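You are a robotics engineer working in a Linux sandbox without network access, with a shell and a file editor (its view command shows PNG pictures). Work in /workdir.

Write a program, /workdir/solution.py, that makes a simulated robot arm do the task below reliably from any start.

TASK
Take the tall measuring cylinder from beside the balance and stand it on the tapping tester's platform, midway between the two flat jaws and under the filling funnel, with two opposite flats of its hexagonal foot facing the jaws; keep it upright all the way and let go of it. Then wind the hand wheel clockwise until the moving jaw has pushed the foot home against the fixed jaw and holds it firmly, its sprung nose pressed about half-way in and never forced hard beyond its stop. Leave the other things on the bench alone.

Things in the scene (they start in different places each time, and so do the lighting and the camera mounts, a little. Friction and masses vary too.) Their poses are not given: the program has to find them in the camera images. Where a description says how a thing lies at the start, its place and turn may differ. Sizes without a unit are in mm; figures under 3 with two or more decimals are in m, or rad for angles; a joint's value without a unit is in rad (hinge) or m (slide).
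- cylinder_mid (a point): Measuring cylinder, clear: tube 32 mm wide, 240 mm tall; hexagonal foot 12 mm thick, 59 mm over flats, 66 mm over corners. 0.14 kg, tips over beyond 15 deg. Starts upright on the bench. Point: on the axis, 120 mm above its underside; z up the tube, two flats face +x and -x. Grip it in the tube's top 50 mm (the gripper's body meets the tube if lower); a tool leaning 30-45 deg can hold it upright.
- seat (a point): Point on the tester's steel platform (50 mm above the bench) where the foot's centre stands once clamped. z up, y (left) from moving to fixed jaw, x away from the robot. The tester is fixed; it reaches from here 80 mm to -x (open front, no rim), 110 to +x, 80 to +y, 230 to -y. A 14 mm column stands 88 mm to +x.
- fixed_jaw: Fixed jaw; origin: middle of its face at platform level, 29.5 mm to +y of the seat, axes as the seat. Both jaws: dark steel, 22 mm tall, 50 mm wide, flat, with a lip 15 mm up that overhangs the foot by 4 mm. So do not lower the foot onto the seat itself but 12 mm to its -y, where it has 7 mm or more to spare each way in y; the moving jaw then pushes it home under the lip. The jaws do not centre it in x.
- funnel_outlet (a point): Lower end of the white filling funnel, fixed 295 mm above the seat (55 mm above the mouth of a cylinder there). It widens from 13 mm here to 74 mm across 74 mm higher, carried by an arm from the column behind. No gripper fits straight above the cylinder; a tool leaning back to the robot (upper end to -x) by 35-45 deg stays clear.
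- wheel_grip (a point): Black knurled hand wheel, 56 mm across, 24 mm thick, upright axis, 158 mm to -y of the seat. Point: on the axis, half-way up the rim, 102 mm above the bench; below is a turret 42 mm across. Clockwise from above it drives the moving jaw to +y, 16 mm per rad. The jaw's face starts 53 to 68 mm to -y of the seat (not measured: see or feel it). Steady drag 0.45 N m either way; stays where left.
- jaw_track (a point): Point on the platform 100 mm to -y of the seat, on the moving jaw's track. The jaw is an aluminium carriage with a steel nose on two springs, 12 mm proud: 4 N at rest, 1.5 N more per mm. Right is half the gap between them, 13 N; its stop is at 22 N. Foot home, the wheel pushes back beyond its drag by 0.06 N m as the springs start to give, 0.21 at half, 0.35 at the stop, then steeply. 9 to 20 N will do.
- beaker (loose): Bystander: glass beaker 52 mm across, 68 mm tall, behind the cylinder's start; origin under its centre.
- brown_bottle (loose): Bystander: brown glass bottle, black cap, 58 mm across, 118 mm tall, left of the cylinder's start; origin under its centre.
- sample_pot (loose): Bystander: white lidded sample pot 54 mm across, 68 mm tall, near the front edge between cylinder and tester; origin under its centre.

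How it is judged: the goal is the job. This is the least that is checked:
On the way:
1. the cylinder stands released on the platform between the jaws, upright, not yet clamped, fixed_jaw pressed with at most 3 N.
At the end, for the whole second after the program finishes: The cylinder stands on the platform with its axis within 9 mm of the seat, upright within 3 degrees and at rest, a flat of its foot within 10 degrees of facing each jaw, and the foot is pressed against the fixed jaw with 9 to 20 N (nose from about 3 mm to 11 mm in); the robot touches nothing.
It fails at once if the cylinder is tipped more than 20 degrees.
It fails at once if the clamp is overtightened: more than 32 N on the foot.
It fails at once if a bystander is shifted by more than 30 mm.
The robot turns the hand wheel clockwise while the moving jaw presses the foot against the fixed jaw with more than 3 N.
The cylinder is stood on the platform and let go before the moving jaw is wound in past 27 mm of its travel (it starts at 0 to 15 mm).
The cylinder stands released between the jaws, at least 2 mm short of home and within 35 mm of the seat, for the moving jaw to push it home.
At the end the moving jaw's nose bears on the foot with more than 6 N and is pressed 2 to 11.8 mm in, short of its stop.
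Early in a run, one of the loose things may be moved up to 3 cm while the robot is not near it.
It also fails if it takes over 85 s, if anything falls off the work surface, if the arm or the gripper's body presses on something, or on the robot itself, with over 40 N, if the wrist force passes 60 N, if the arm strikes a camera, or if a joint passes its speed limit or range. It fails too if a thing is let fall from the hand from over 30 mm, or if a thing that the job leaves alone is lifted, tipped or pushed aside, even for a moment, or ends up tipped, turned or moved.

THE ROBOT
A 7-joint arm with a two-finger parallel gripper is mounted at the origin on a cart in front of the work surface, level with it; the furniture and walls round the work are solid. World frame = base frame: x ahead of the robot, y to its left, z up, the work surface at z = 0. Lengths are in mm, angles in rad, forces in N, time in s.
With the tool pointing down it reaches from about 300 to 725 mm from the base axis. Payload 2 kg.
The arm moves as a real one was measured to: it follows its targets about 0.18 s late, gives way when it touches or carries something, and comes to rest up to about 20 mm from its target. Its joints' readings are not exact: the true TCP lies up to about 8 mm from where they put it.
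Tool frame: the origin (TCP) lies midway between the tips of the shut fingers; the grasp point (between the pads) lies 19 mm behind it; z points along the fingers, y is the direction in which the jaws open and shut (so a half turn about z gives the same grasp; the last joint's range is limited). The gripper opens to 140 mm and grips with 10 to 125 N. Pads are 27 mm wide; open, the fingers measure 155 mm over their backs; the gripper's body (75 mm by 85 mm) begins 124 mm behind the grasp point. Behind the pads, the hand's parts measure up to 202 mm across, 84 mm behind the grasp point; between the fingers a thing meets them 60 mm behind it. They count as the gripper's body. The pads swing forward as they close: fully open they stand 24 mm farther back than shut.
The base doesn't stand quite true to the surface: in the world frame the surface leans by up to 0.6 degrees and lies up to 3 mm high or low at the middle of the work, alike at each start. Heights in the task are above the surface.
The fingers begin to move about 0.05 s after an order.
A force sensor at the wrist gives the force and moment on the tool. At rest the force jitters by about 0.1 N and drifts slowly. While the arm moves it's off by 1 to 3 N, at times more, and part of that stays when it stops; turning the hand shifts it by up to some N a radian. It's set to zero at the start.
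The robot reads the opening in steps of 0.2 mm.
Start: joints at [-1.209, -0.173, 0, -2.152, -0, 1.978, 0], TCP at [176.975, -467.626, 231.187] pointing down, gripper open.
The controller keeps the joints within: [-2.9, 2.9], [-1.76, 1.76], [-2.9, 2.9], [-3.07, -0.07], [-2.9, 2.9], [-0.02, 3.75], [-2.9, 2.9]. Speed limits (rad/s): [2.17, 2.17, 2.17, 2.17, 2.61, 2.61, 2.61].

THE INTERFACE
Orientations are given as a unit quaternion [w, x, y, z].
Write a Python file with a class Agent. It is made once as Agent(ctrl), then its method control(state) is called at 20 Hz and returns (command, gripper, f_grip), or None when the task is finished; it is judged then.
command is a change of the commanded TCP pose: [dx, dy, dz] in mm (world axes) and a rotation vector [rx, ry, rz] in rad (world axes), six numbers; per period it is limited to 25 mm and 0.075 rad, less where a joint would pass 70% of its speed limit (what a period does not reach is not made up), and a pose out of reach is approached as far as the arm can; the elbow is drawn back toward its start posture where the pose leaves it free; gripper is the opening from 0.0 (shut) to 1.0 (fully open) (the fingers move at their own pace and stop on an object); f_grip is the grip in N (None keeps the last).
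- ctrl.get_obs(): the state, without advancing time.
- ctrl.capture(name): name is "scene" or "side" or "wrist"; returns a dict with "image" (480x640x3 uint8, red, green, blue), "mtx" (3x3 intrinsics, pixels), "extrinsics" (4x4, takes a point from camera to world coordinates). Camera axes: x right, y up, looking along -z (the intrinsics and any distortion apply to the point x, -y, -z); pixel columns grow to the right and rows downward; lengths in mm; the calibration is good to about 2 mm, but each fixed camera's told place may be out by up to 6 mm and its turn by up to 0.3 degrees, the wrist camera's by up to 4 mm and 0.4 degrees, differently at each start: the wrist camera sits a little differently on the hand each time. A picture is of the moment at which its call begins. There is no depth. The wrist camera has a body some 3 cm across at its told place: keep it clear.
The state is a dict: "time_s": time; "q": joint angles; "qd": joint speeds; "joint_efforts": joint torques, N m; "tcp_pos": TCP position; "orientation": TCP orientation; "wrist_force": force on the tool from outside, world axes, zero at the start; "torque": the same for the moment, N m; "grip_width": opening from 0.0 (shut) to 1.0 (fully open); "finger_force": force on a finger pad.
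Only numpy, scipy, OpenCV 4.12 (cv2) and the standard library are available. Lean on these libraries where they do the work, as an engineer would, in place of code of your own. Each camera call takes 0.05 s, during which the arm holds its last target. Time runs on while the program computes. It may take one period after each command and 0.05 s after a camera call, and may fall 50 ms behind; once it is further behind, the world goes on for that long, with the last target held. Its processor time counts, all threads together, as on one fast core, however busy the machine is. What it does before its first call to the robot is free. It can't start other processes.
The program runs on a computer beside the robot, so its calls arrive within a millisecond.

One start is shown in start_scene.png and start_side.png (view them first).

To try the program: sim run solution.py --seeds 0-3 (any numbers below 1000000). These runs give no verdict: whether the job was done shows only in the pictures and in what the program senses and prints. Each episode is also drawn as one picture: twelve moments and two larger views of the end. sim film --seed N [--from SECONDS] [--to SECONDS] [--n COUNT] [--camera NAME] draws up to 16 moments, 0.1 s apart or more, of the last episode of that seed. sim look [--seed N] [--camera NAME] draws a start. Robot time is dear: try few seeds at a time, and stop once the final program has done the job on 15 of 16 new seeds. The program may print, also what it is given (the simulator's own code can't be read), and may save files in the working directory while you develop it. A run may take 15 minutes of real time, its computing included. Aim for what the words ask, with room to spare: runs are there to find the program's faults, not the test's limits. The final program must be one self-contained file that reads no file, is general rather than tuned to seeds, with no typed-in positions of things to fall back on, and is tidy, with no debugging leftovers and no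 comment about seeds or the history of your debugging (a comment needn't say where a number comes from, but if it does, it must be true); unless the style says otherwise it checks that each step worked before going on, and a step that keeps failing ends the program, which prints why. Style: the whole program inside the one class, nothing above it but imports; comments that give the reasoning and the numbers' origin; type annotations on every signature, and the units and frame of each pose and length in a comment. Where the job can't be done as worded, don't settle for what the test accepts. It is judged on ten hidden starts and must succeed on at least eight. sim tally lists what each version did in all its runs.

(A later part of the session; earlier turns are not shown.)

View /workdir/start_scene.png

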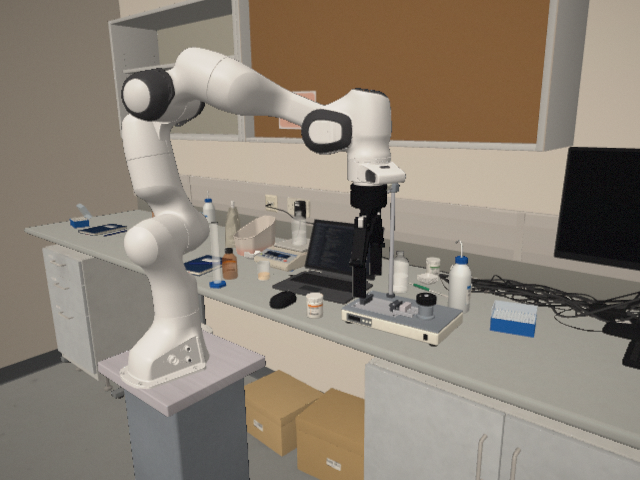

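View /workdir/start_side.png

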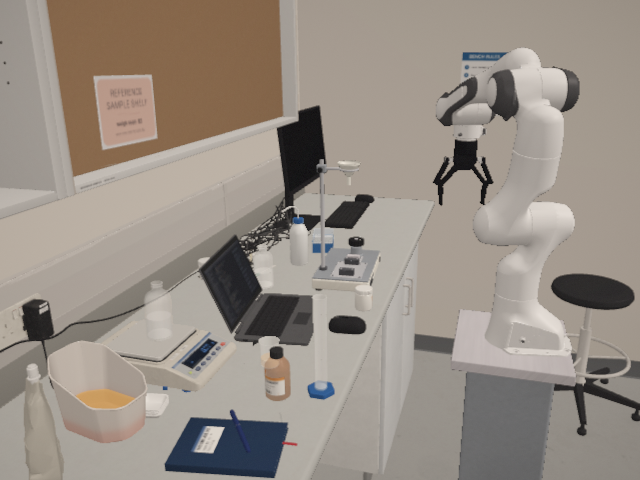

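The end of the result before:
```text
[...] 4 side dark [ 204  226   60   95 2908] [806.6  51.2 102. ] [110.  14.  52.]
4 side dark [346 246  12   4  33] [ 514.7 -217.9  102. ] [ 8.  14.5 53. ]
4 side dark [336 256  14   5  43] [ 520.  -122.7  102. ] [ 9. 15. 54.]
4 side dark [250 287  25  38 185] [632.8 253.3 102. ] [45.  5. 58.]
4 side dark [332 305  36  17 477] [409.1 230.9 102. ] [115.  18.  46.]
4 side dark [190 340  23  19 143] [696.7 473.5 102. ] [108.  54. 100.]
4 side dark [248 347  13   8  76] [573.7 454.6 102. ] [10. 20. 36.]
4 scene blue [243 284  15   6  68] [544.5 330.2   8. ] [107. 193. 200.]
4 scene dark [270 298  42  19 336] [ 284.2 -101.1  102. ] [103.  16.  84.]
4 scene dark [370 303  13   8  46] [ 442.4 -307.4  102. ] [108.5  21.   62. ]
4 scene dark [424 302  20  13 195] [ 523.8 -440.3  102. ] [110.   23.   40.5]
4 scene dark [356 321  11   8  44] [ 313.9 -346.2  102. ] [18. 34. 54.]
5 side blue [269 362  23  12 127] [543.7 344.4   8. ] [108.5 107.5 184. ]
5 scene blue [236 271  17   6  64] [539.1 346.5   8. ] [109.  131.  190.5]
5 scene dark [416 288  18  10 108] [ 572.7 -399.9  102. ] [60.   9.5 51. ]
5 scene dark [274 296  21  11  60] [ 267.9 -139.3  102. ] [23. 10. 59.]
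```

```bash
cd /workdir; cat > p1.py <<'E'
import numpy as np, cv2, pickle, glob
from scipy.spatial.transform import Rotation as R
np.set_printoptions(precision=2,suppress=True,linewidth=150)
def back(c,uv,z):
    K,T=c['mtx'],c['extrinsics'];d=T[:3,:3]@np.array([(uv[0]-K[0,2])/K[0,0],-(uv[1]-K[1,2])/K[1,1],-1]);return T[:3,3]+d*(z-T[2,3])/d[2]
def tool(az,lean): return R.from_euler('ZYX',[az,-np.radians(lean),np.pi])
class Agent:
    def __init__(s,ctrl):
        s.c=ctrl; s.g=None; s.log=[]; s.pics=[]
    def control(s,st):
        s.st=st; s.p=np.array(st['tcp_pos']); s.r=R.from_quat(st['orientation'],scalar_first=True)
        if s.g is None: s.cp=s.p.copy(); s.cr=s.r; s.g=s.run()
        s.log.append((st,s.cp.copy(),s.cr.as_quat()))
        return next(s.g,None)
    def step(s,p,r):
        d=np.r_[p-s.cp,(r*s.cr.inv()).as_rotvec()]; s.cp=p.copy(); s.cr=r
        return d,1.0,None
    def move(s,p,r,v=250,w=0.8):
        p=np.array(p,float);p0,r0=s.cp.copy(),s.cr; rv=(r*r0.inv()).as_rotvec()
        n=int(max(np.linalg.norm(p-p0)/v,np.linalg.norm(rv)/w,.3)*1.57*20)
        for i in range(1,n+1):
            a=.5-.5*np.cos(np.pi*i/n); yield s.step(p0+a*(p-p0),R.from_rotvec(a*rv)*r0)
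        for i in range(14): yield s.step(p,r)
        print(round(s.st['time_s'],2),'err',s.p-p,np.degrees((s.r*r.inv()).as_rotvec()),'q',s.st['q'],'F',s.st['wrist_force'],s.st['torque'])
    def pic(s,n='wrist'):
        c=s.c.capture(n); s.pics.append((n,c,s.st)); return c
    def run(s):
        c=s.pic('side'); s.pic('scene'); hsv=cv2.cvtColor(c['image'],cv2.COLOR_RGB2HSV)
        def blobs(m,z):
            _,_,st,ce=cv2.connectedComponentsWithStats(m); return [(back(c,b,z),a[4]) for a,b in zip(st[1:],ce[1:])]
        f=max([b for b in blobs(cv2.inRange(hsv,(98,120,110),(118,255,255)),8) if np.linalg.norm(b[0]-[500,340,0])<130],key=lambda b:b[1])[0]
        w=max([b for b in blobs((hsv[...,2]<70).astype('u1'),102) if np.linalg.norm(b[0]-[540,-380,102])<120],key=lambda b:b[1])[0]
        print(f,w)
        w[2]=0;f[2]=0
        yield from s.move(w+[-130,90,170],tool(0,20)); s.pic(); s.pic('scene')
        yield from s.move(w+[-150,150,250],tool(0,42)); s.pic()
        az=np.arctan2(f[1],f[0]); u=np.array([np.cos(az),np.sin(az),0])
        yield from s.move(f-90*u+[0,0,260],tool(az,42)); s.pic(); s.pic('side')
        yield from s.move(f-50*u+[0,0,215],tool(az,42)); s.pic()
        k=len(glob.glob('d1/*.pkl')); pickle.dump((s.pics,s.log),open(f'd1/{k}.pkl','wb'))
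E
mkdir -p d1; time sim run p1.py --seeds 0-5
cat > v.py <<'E'
import pickle,cv2,numpy as np
rows=[]
for k in [0,3,5]:
    P,L=pickle.load(open(f'd1/{k}.pkl','rb'))
    rows.append([c['image'] for n,c,s in P if n=='wrist'])
cv2.imwrite('a.png',np.hstack([np.vstack(r) for r in rows])[...,::-1])
E
python3 v.py
```

View /workdir/a.png

```text
seed 0: ran (10.95 s)
  peaks (forces smoothed over 0.04 s; joint_speed as a share of its limit): {'wrist_N': 1.49, 'joint_speed': 0.48}
  printed:
    [563.12 297.76   8.  ] [ 577.42 -343.68  102.  ]
    3.25 err [-4.4   1.43 -0.56] [ 0.45  0.82 -0.79] q [-0.63 -0.32  0.03 -2.57  0.34  2.5  -0.83] F [-1.15 -0.68 -0.53] [-0.12  0.74  0.01]
    4.8 err [-3.34 -1.33 -4.6 ] [ 0.57  1.37 -0.58] q [-0.47 -0.81 -0.14 -2.92  0.6   2.65 -1.04] F [-1.18 -0.6  -0.94] [-0.1   1.43  0.01]
    8.35 err [-3.92 -4.7  -2.61] [-0.57  0.18  0.47] q [ 0.17 -0.61  0.43 -2.8   0.73  2.91 -0.54] F [-1.68 -1.37 -0.36] [-0.79  1.25  0.02]
    9.6 err [-3.91 -4.77 -6.55] [-0.75  0.53  0.47] q [ 0.34 -0.32  0.26 -2.75  0.6   3.15 -0.48] F [-1.16 -1.32 -0.54] [-0.79  1.26  0.03]
seed 1: ran (11.3 s)
  peaks (forces smoothed over 0.04 s; joint_speed as a share of its limit): {'wrist_N': 1.48, 'joint_speed': 0.5}
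  printed:
    [507.05 343.76   8.  ] [ 554.64 -359.39  102.  ]
    3.25 err [-4.2   1.31  0.15] [ 0.46  0.83 -0.77] q [-0.67 -0.34 -0.   -2.59  0.34  2.48 -0.9 ] F [0.11 1.55 0.02] [-0.09  0.7   0.02]
    4.8 err [-3.86 -1.07 -4.57] [ 0.64  1.39 -0.56] q [-0.54 -0.85 -0.17 -2.93  0.59  2.58 -1.09] F [-0.31  1.07  0.21] [-0.09  1.37  0.03]
    8.7 err [-2.21 -3.94 -1.41] [-0.43 -0.23  0.47] q [ 0.02 -0.81  0.68 -2.82  1.1   2.71 -0.79] F [-0.68  1.15  0.35] [-0.92  1.11  0.04]
    9.95 err [-3.15 -3.31 -1.52] [-0.26  0.24  0.5 ] q [ 0.26 -0.43  0.51 -2.76  1.02  3.06 -0.79] F [-0.8   1.08  0.06] [-0.9   1.11  0.04]
seed 2: ran (11.55 s)
  peaks (forces smoothed over 0.04 s; joint_speed as a share of its limit): {'wrist_N': 1.48, 'joint_speed': 0.45}
  printed:
    [442.5  394.35   8.  ] [ 596.24 -354.79  102.  ]
    3.25 err [-5.91  2.17 -1.87] [ 0.4   0.86 -0.8 ] q [-0.65 -0.25  0.05 -2.51  0.34  2.51 -0.83] F [ 0.02 -0.1   0.21] [-0.08  0.7   0.01]
    4.8 err [-2.35 -0.83 -4.27] [ 0.7  1.2 -0.5] q [-0.45 -0.71 -0.13 -2.86  0.66  2.68 -1.08] F [0.48 0.46 0.48] [-0.1   1.4   0.02]
    8.95 err [-1.17 -5.08 -2.56] [-0.4  -0.44  0.41] q [ 0.04 -0.99  0.77 -2.86  1.24  2.54 -0.85] F [-0.17 -0.09 -0.23] [-1.06  1.02  0.01]
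    10.2 err [-2.91 -3.09 -0.64] [0.06 0.13 0.05] q [ 0.2  -0.57  0.72 -2.78  1.27  2.93 -0.94] F [-0.64 -0.35 -0.01] [-1.04  1.    0.02]
seed 3: ran (11.4 s)
  peaks (forces smoothed over 0.04 s; joint_speed as a share of its limit): {'wrist_N': 1.52, 'joint_speed': 0.53}
  printed:
    [521.73 287.25   8.  ] [ 493.68 -418.96  102.  ]
    3.25 err [-3.49 -0.43 -3.23] [ 0.71  1.26 -0.69] q [-0.8  -0.33 -0.07 -2.56  0.35  2.41 -1.1 ] F [-0.41 -0.43 -0.6 ] [-0.09  0.7  -0.  ]
    4.8 err [-3.91 -4.55 -4.71] [ 0.3   1.15 -1.06] q [-0.76 -0.82 -0.26 -2.87  0.59  2.42 -1.34] F [-0.75 -0.21 -0.37] [-0.06  1.4   0.01]
    8.8 err [-0.61 -5.18 -2.5 ] [-0.65 -0.72  0.31] q [-0.41 -1.2   0.92 -2.83  1.43  2.28 -0.94] F [-0.72 -0.07 -0.7 ] [-0.79  1.24  0.02]
    10.05 err [-3.   -4.35 -1.87] [ 0.16  0.09 -1.  ] q [-0.36 -0.79  1.01 -2.75  1.5   2.67 -1.02] F [-0.48  0.29 -0.65] [-0.76  1.23  0.01]
seed 4: ran (11.25 s)
  peaks (forces smoothed over 0.04 s; joint_speed as a share of its limit): {'wrist_N': 1.49, 'joint_speed': 0.46}
  printed:
    [543.86 343.9    8.  ] [ 594.76 -353.14  102.  ]
    3.25 err [-5.71  2.07 -1.73] [ 0.4   0.86 -0.8 ] q [-0.64 -0.26  0.04 -2.51  0.34  2.51 -0.83] F [0.73 0.19 0.03] [-0.09  0.68  0.02]
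    4.8 err [-2.45 -0.9  -4.31] [ 0.68  1.22 -0.5 ] q [-0.45 -0.72 -0.13 -2.86  0.66  2.68 -1.08] F [ 0.86 -0.18  0.12] [-0.09  1.36  0.02]
    8.65 err [-3.45 -4.72 -2.41] [-0.57  0.16  0.48] q [ 0.24 -0.59  0.43 -2.78  0.72  2.92 -0.54] F [ 1.34 -0.23 -0.22] [-0.86  1.1   0.01]
    9.9 err [-3.62 -5.07 -6.69] [-0.78  0.48  0.47] q [ 0.41 -0.3   0.26 -2.73  0.58  3.15 -0.47] F [ 0.77 -0.42  0.11] [-0.85  1.11  0.  ]
seed 5: ran (11.6 s)
  peaks (forces smoothed over 0.04 s; joint_speed as a share of its limit): {'wrist_N': 1.49, 'joint_speed': 0.46}
  printed:
    [551.17 330.55   8.  ] [ 535.93 -409.96  102.  ]
    3.25 err [-4.54  1.75 -0.39] [ 0.53  0.93 -0.71] q [-0.76 -0.28 -0.03 -2.52  0.36  2.44 -1.02] F [-0.59 -0.84 -0.16] [-0.17  0.75  0.04]
    4.8 err [-3.74 -0.06 -4.33] [ 0.84  1.3  -0.37] q [-0.66 -0.75 -0.21 -2.84  0.65  2.5  -1.29] F [-0.45 -0.87 -0.47] [-0.17  1.42  0.01]
    9.0 err [-2.81 -3.39 -1.26] [-0.45  0.08  0.54] q [ 0.12 -0.61  0.53 -2.76  0.87  2.87 -0.64] F [-0.78 -1.61 -0.57] [-0.94  1.21  0.03]
    10.25 err [-3.59 -4.21 -5.37] [-0.64  0.47  0.53] q [ 0.33 -0.31  0.34 -2.71  0.71  3.14 -0.57] F [-0.52 -1.56 -1.08] [-0.93  1.19  0.03]
seed 0 drawn, picture: /workdir/pics/film_12_0.png
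seed 1 drawn, picture: /workdir/pics/film_12_1.png
seed 2 drawn, picture: /workdir/pics/film_12_2.png
seed 3 drawn, picture: /workdir/pics/film_12_3.png
seed 4 drawn, picture: /workdir/pics/film_12_4.png
seed 5 drawn, picture: /workdir/pics/film_12_5.png
6 run

real	0m31.942s
user	0m0.053s
sys	0m0.008s
```

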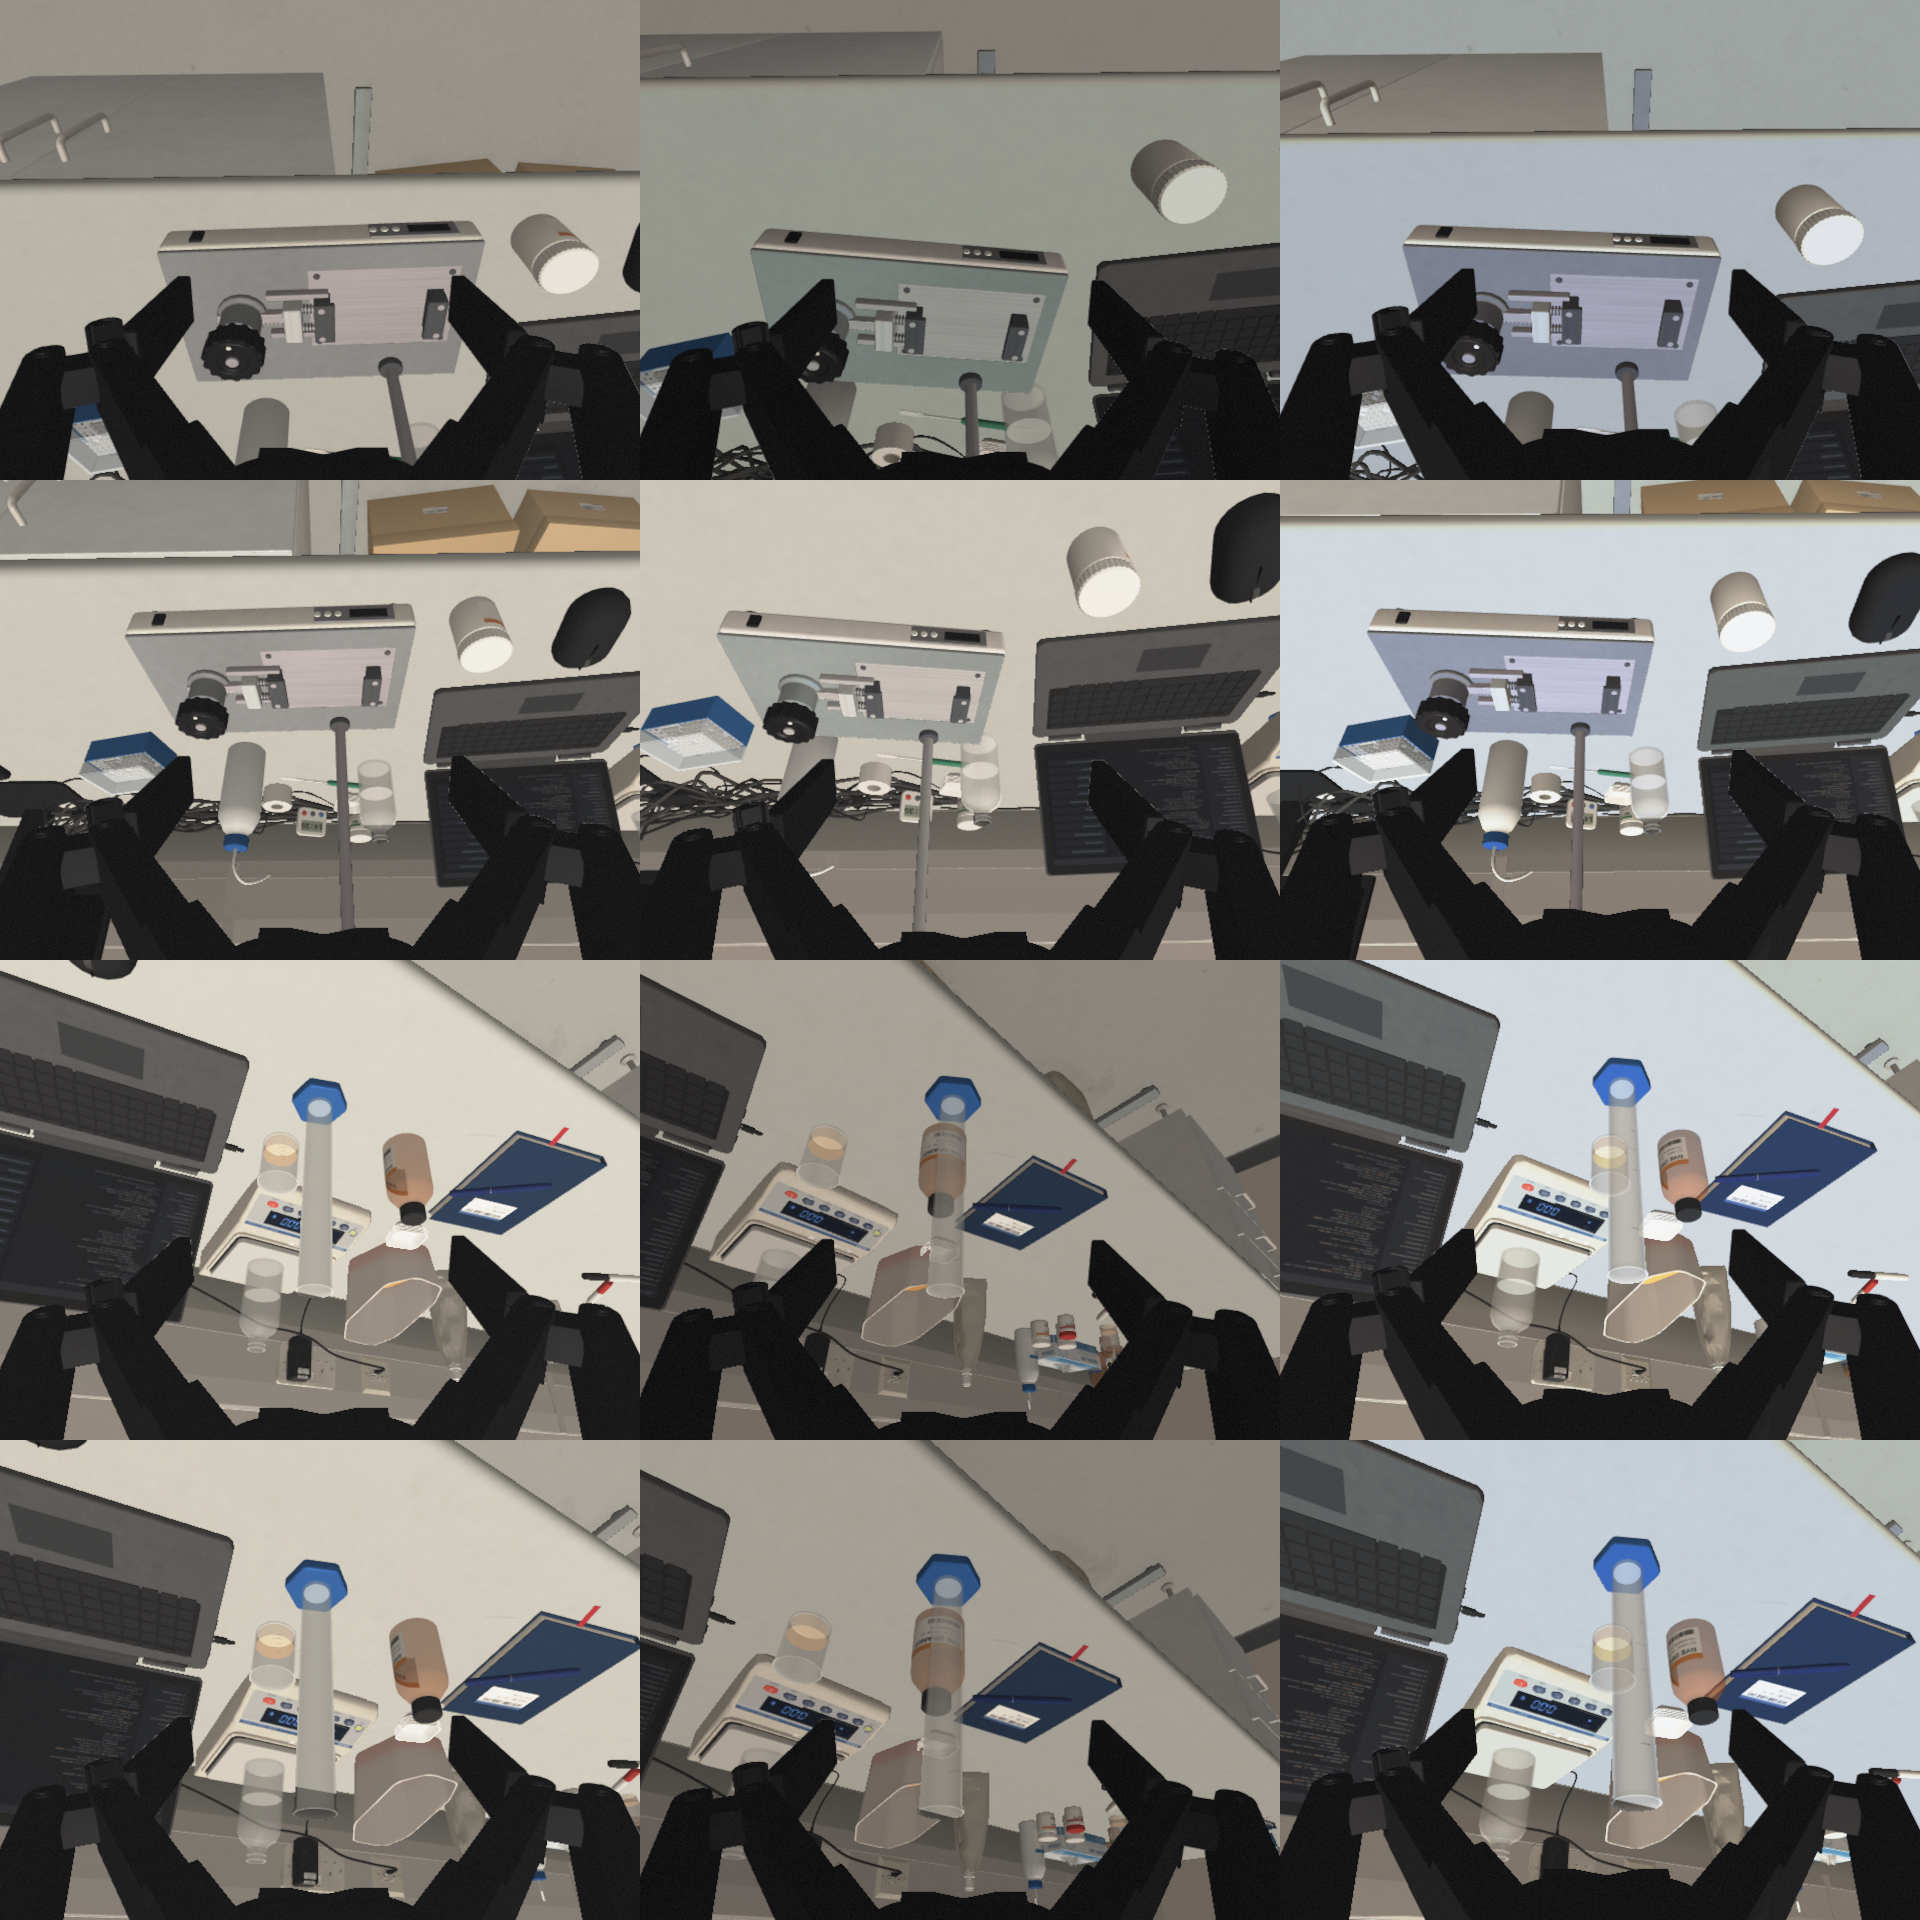

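```bash
cd /workdir; cat > v.py <<'E'
import pickle,cv2,numpy as np
P,L=pickle.load(open(f'd1/0.pkl','rb'))
W=[c['image'] for n,c,s in P if n=='wrist']
a=cv2.resize(W[0][210:400,150:500],None,fx=5,fy=5,interpolation=cv2.INTER_CUBIC)
b=cv2.resize(W[1][110:270,100:450],None,fx=5,fy=5,interpolation=cv2.INTER_CUBIC)
cv2.imwrite('a.png',np.vstack([a,b])[...,::-1])
E
python3 v.py
```

View /workdir/a.png

View /workdir/pics/film_12_3.png

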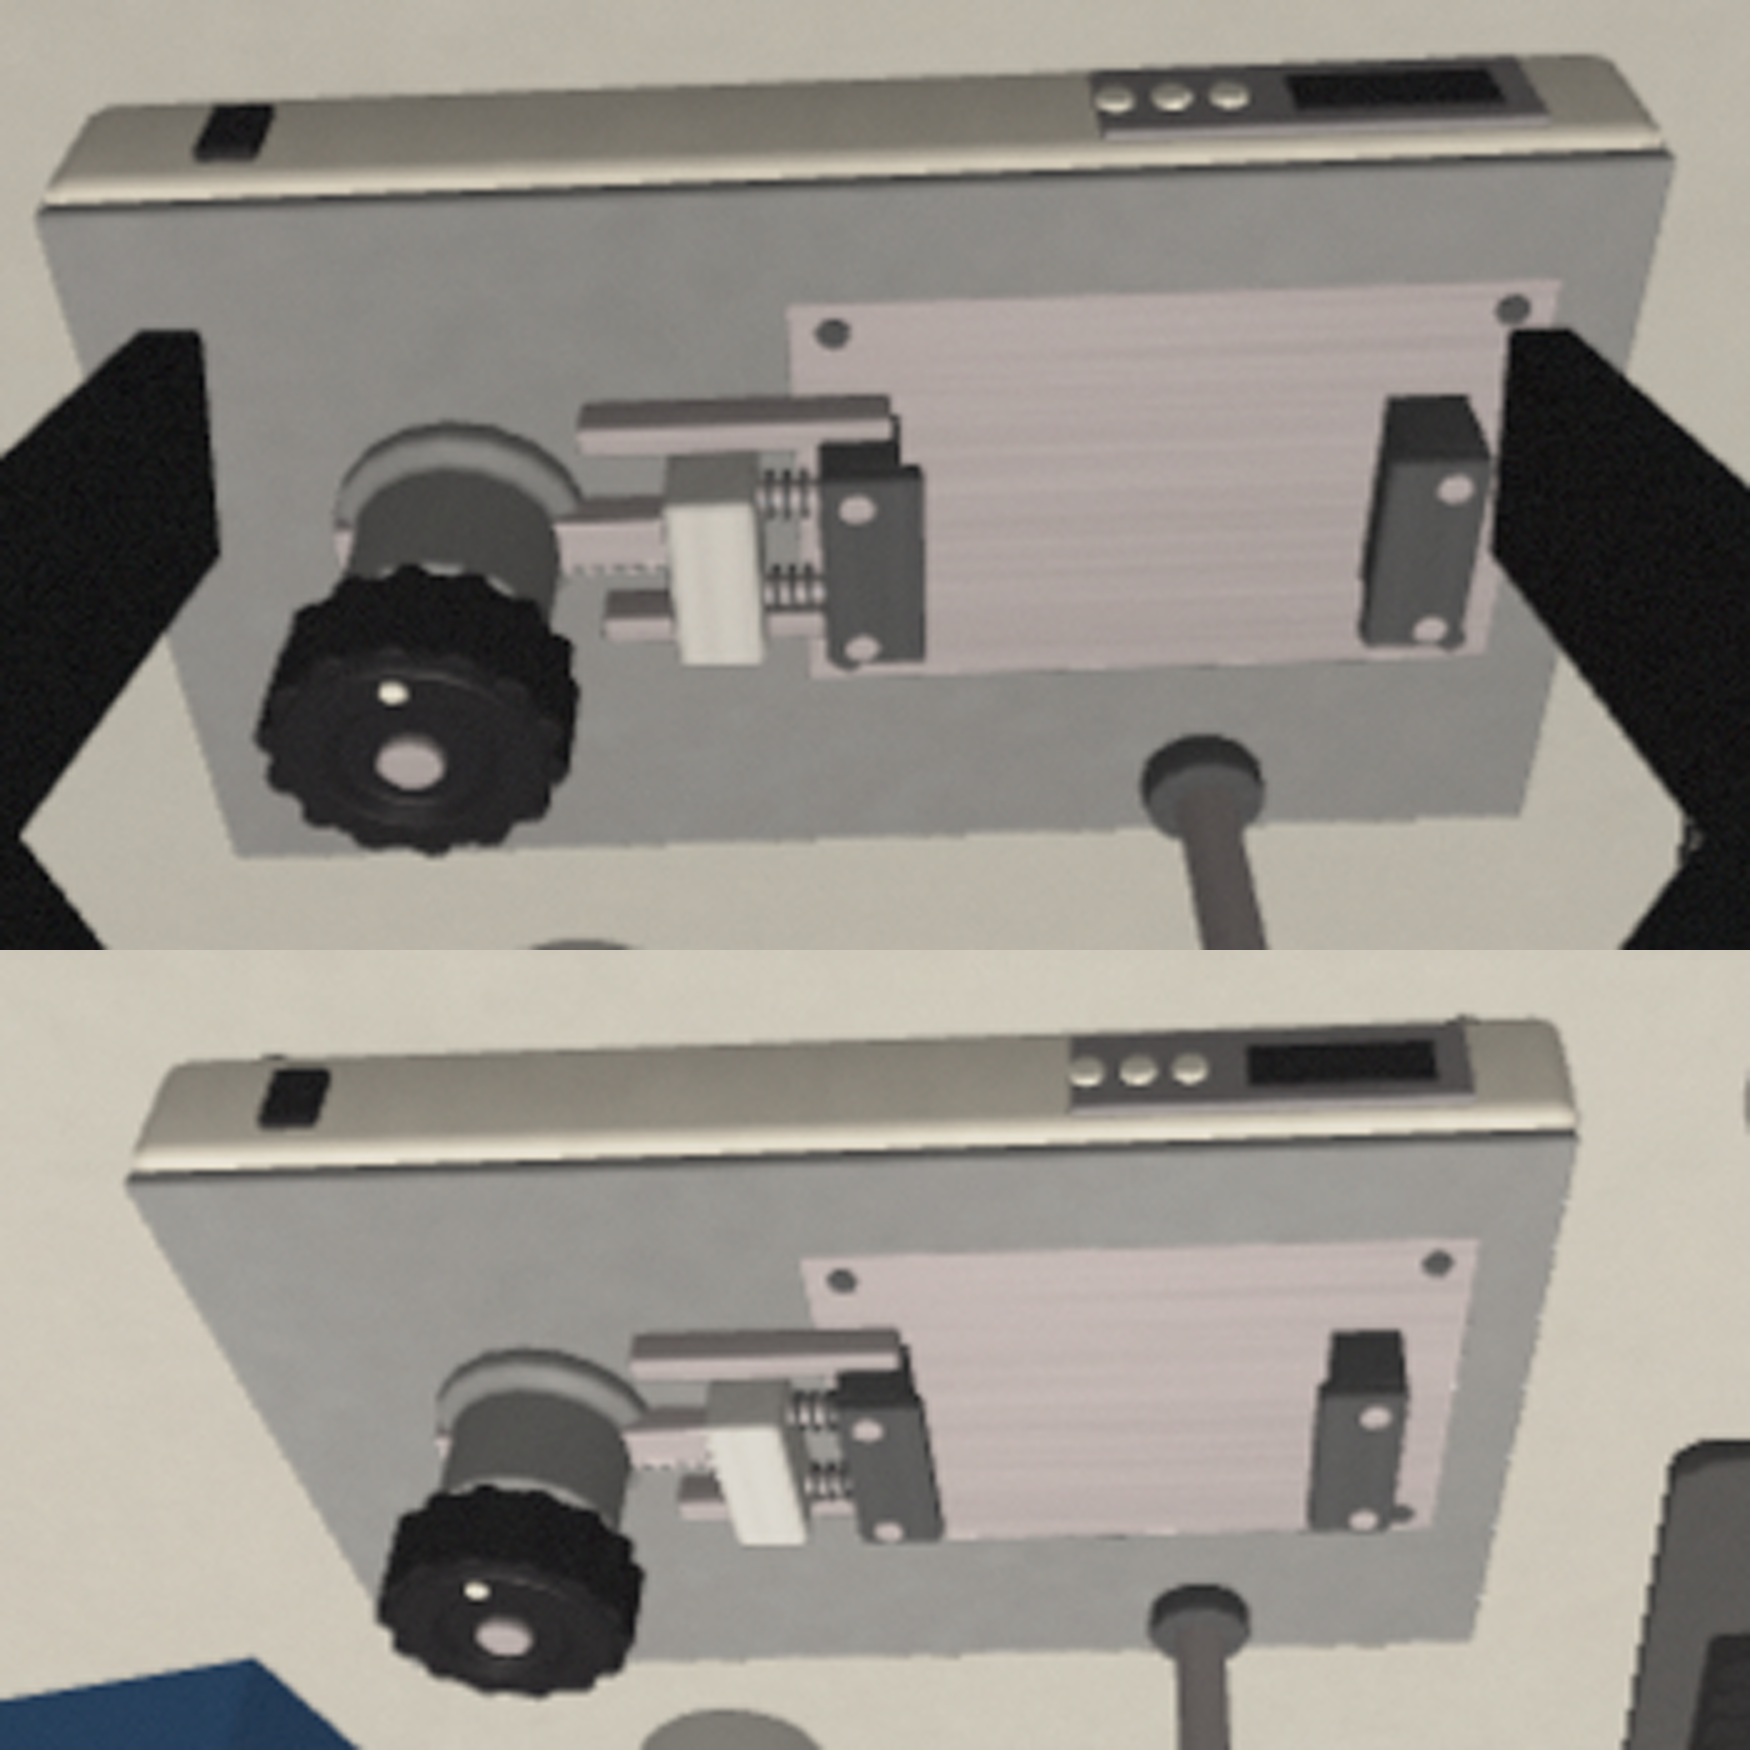

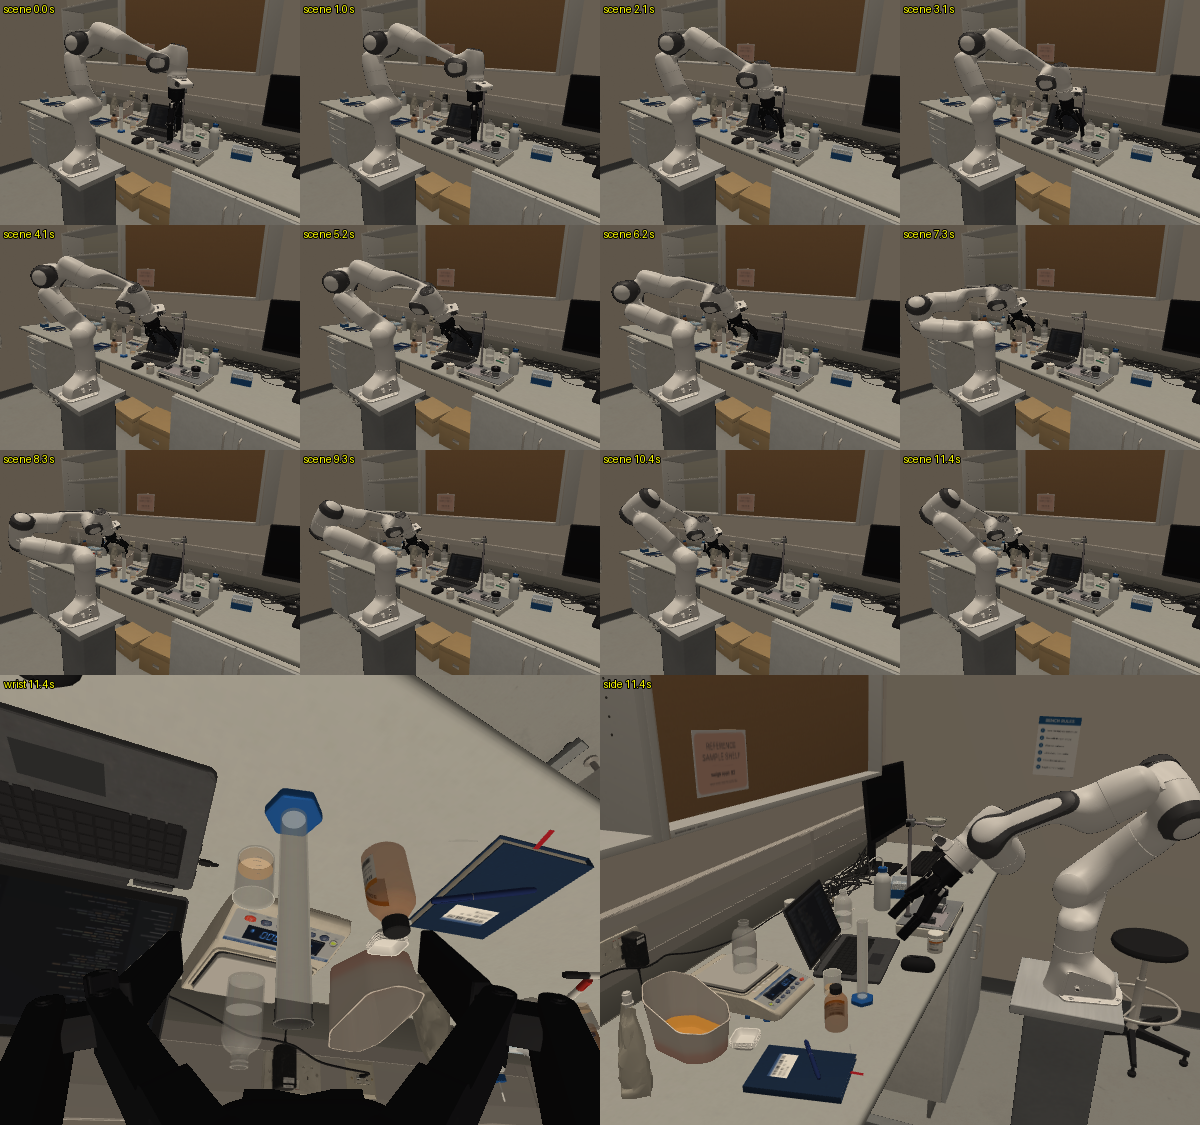

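```bash
cd /workdir; cat > kin.py <<'E'
import numpy as np
def fk(q):
    a=[0,0,0,82.5,-82.5,0,88];d=[333,0,316,0,384,0,0];al=np.array([0,-1,1,1,-1,1,1])*np.pi/2
    T=np.eye(4);o=[]
    for i in range(7):
        c,s,ca,sa=np.cos(q[i]),np.sin(q[i]),np.cos(al[i]),np.sin(al[i])
        T=T@np.array([[c,-s,0,a[i]],[s*ca,c*ca,-sa,-sa*d[i]],[s*sa,c*sa,ca,ca*d[i]],[0,0,0,1]]);o.append(T)
    return o
E
cat > v.py <<'E'
import pickle,cv2,numpy as np
from kin import fk
from scipy.optimize import least_squares
from scipy.spatial.transform import Rotation as R
np.set_printoptions(precision=1,suppress=True,linewidth=150)
print(fk([-1.209, -0.173, 0, -2.152, -0, 1.978, 0])[6])
P,L=pickle.load(open(f'd1/0.pkl','rb'))
W=[c for n,c,s in P if n=='wrist']
def proj(c,p):
    T=c['extrinsics'];q=(np.asarray(p)-T[:3,3])@T[:3,:3];K=c['mtx']
    return np.stack([K[0,2]-K[0,0]*q[...,0]/q[...,2],K[1,2]+K[1,1]*q[...,1]/q[...,2]],-1)
pts=dict(hub=((410,762),(504,1636)),fs1=((1455,489),(1376,1417)),fs2=((1430,630),(1364,1520)),ms1=((856,509),(867,1430)),ms2=((862,648),(888,1532)),
 ps1=((832,333),(842,1280)),ps2=((1513,309),(1437,1263)),d1=((38,215),(126,1187)),d2=((1675,158),(1579,1139)),d3=((1521,815),(1474,1640)),
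 p1=((788,306),(801,1260)),p2=((1561,281),(1480,1240)),fb1=((1388,397),(1334,1332)),fb2=((1467,396),(1401,1331)),ft=((1490,458),(1408,1391)),ftl=((1366,645),(1309,1529)),
 c1=((667,506),(710,1426)),c2=((757,503),(788,1424)),c3=((763,663),(805,1543)),c4=((683,664),(741,1544)),n1=((820,478),(837,1406)),n2=((922,475),(921,1404)),n3=((925,660),(944,1539)),col=((1203,795),(1199,1632)))
X={}
for k,(a,b) in pts.items():
    a=(np.array(a)+.5)/5-.5+[150,210];b=(np.array(b)-[0,950]+.5)/5-.5+[100,110]
    r=least_squares(lambda p:np.r_[proj(W[0],p)-a,proj(W[1],p)-b],[550,-250,50]);X[k]=r.x
y=X['d2']-X['d1'];y[2]=0;y/=np.linalg.norm(y);M=np.array([[y[1],-y[0],0],y,[0,0,1]])
o=X['hub']+158*y;o[2]=50;print(o,y)
for k in X:print(k,M@(X[k]-o))
E
python3 v.py
```

```text
[[   0.4   -0.9   -0.   177. ]
 [  -0.9   -0.4    0.  -467.7]
 [  -0.     0.    -1.   581.7]
 [   0.     0.     0.     1. ]]
[ 495.3 -254.    50. ] [-0.  1.  0.]
hub [   0.  -158.    57.9]
fs1 [-22.5  44.1  19.4]
fs2 [16.4 43.9 19.3]
ms1 [-21.5 -73.4  17.6]
ms2 [ 16.4 -73.6  18.4]
ps1 [-47.8 -76.8  -5.1]
ps2 [-50.1  57.5  -1.4]
d1 [ -82.  -228.    -7.2]
d2 [-82.   84.5  -4.6]
d3 [108.5  83.9  -6.3]
p1 [-55.1 -85.1  -4.8]
p2 [-55.4  66.6  -2.8]
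fb1 [-27.8  35.8  -2.5]
fb2 [-28.5  51.3  -1.2]
ft [-26.8  51.4  15.7]
ftl [19.2 30.7 19.8]
c1 [ -20.  -111.1   13.1]
c2 [-18.9 -93.1  12.1]
c3 [ 17.9 -94.3  20. ]
c4 [  19.7 -111.    18. ]
n1 [-26.4 -80.1  13.8]
n2 [-28.3 -60.1  16. ]
n3 [ 23.4 -60.5  15.8]
col [83.   3.4  5.1]
```

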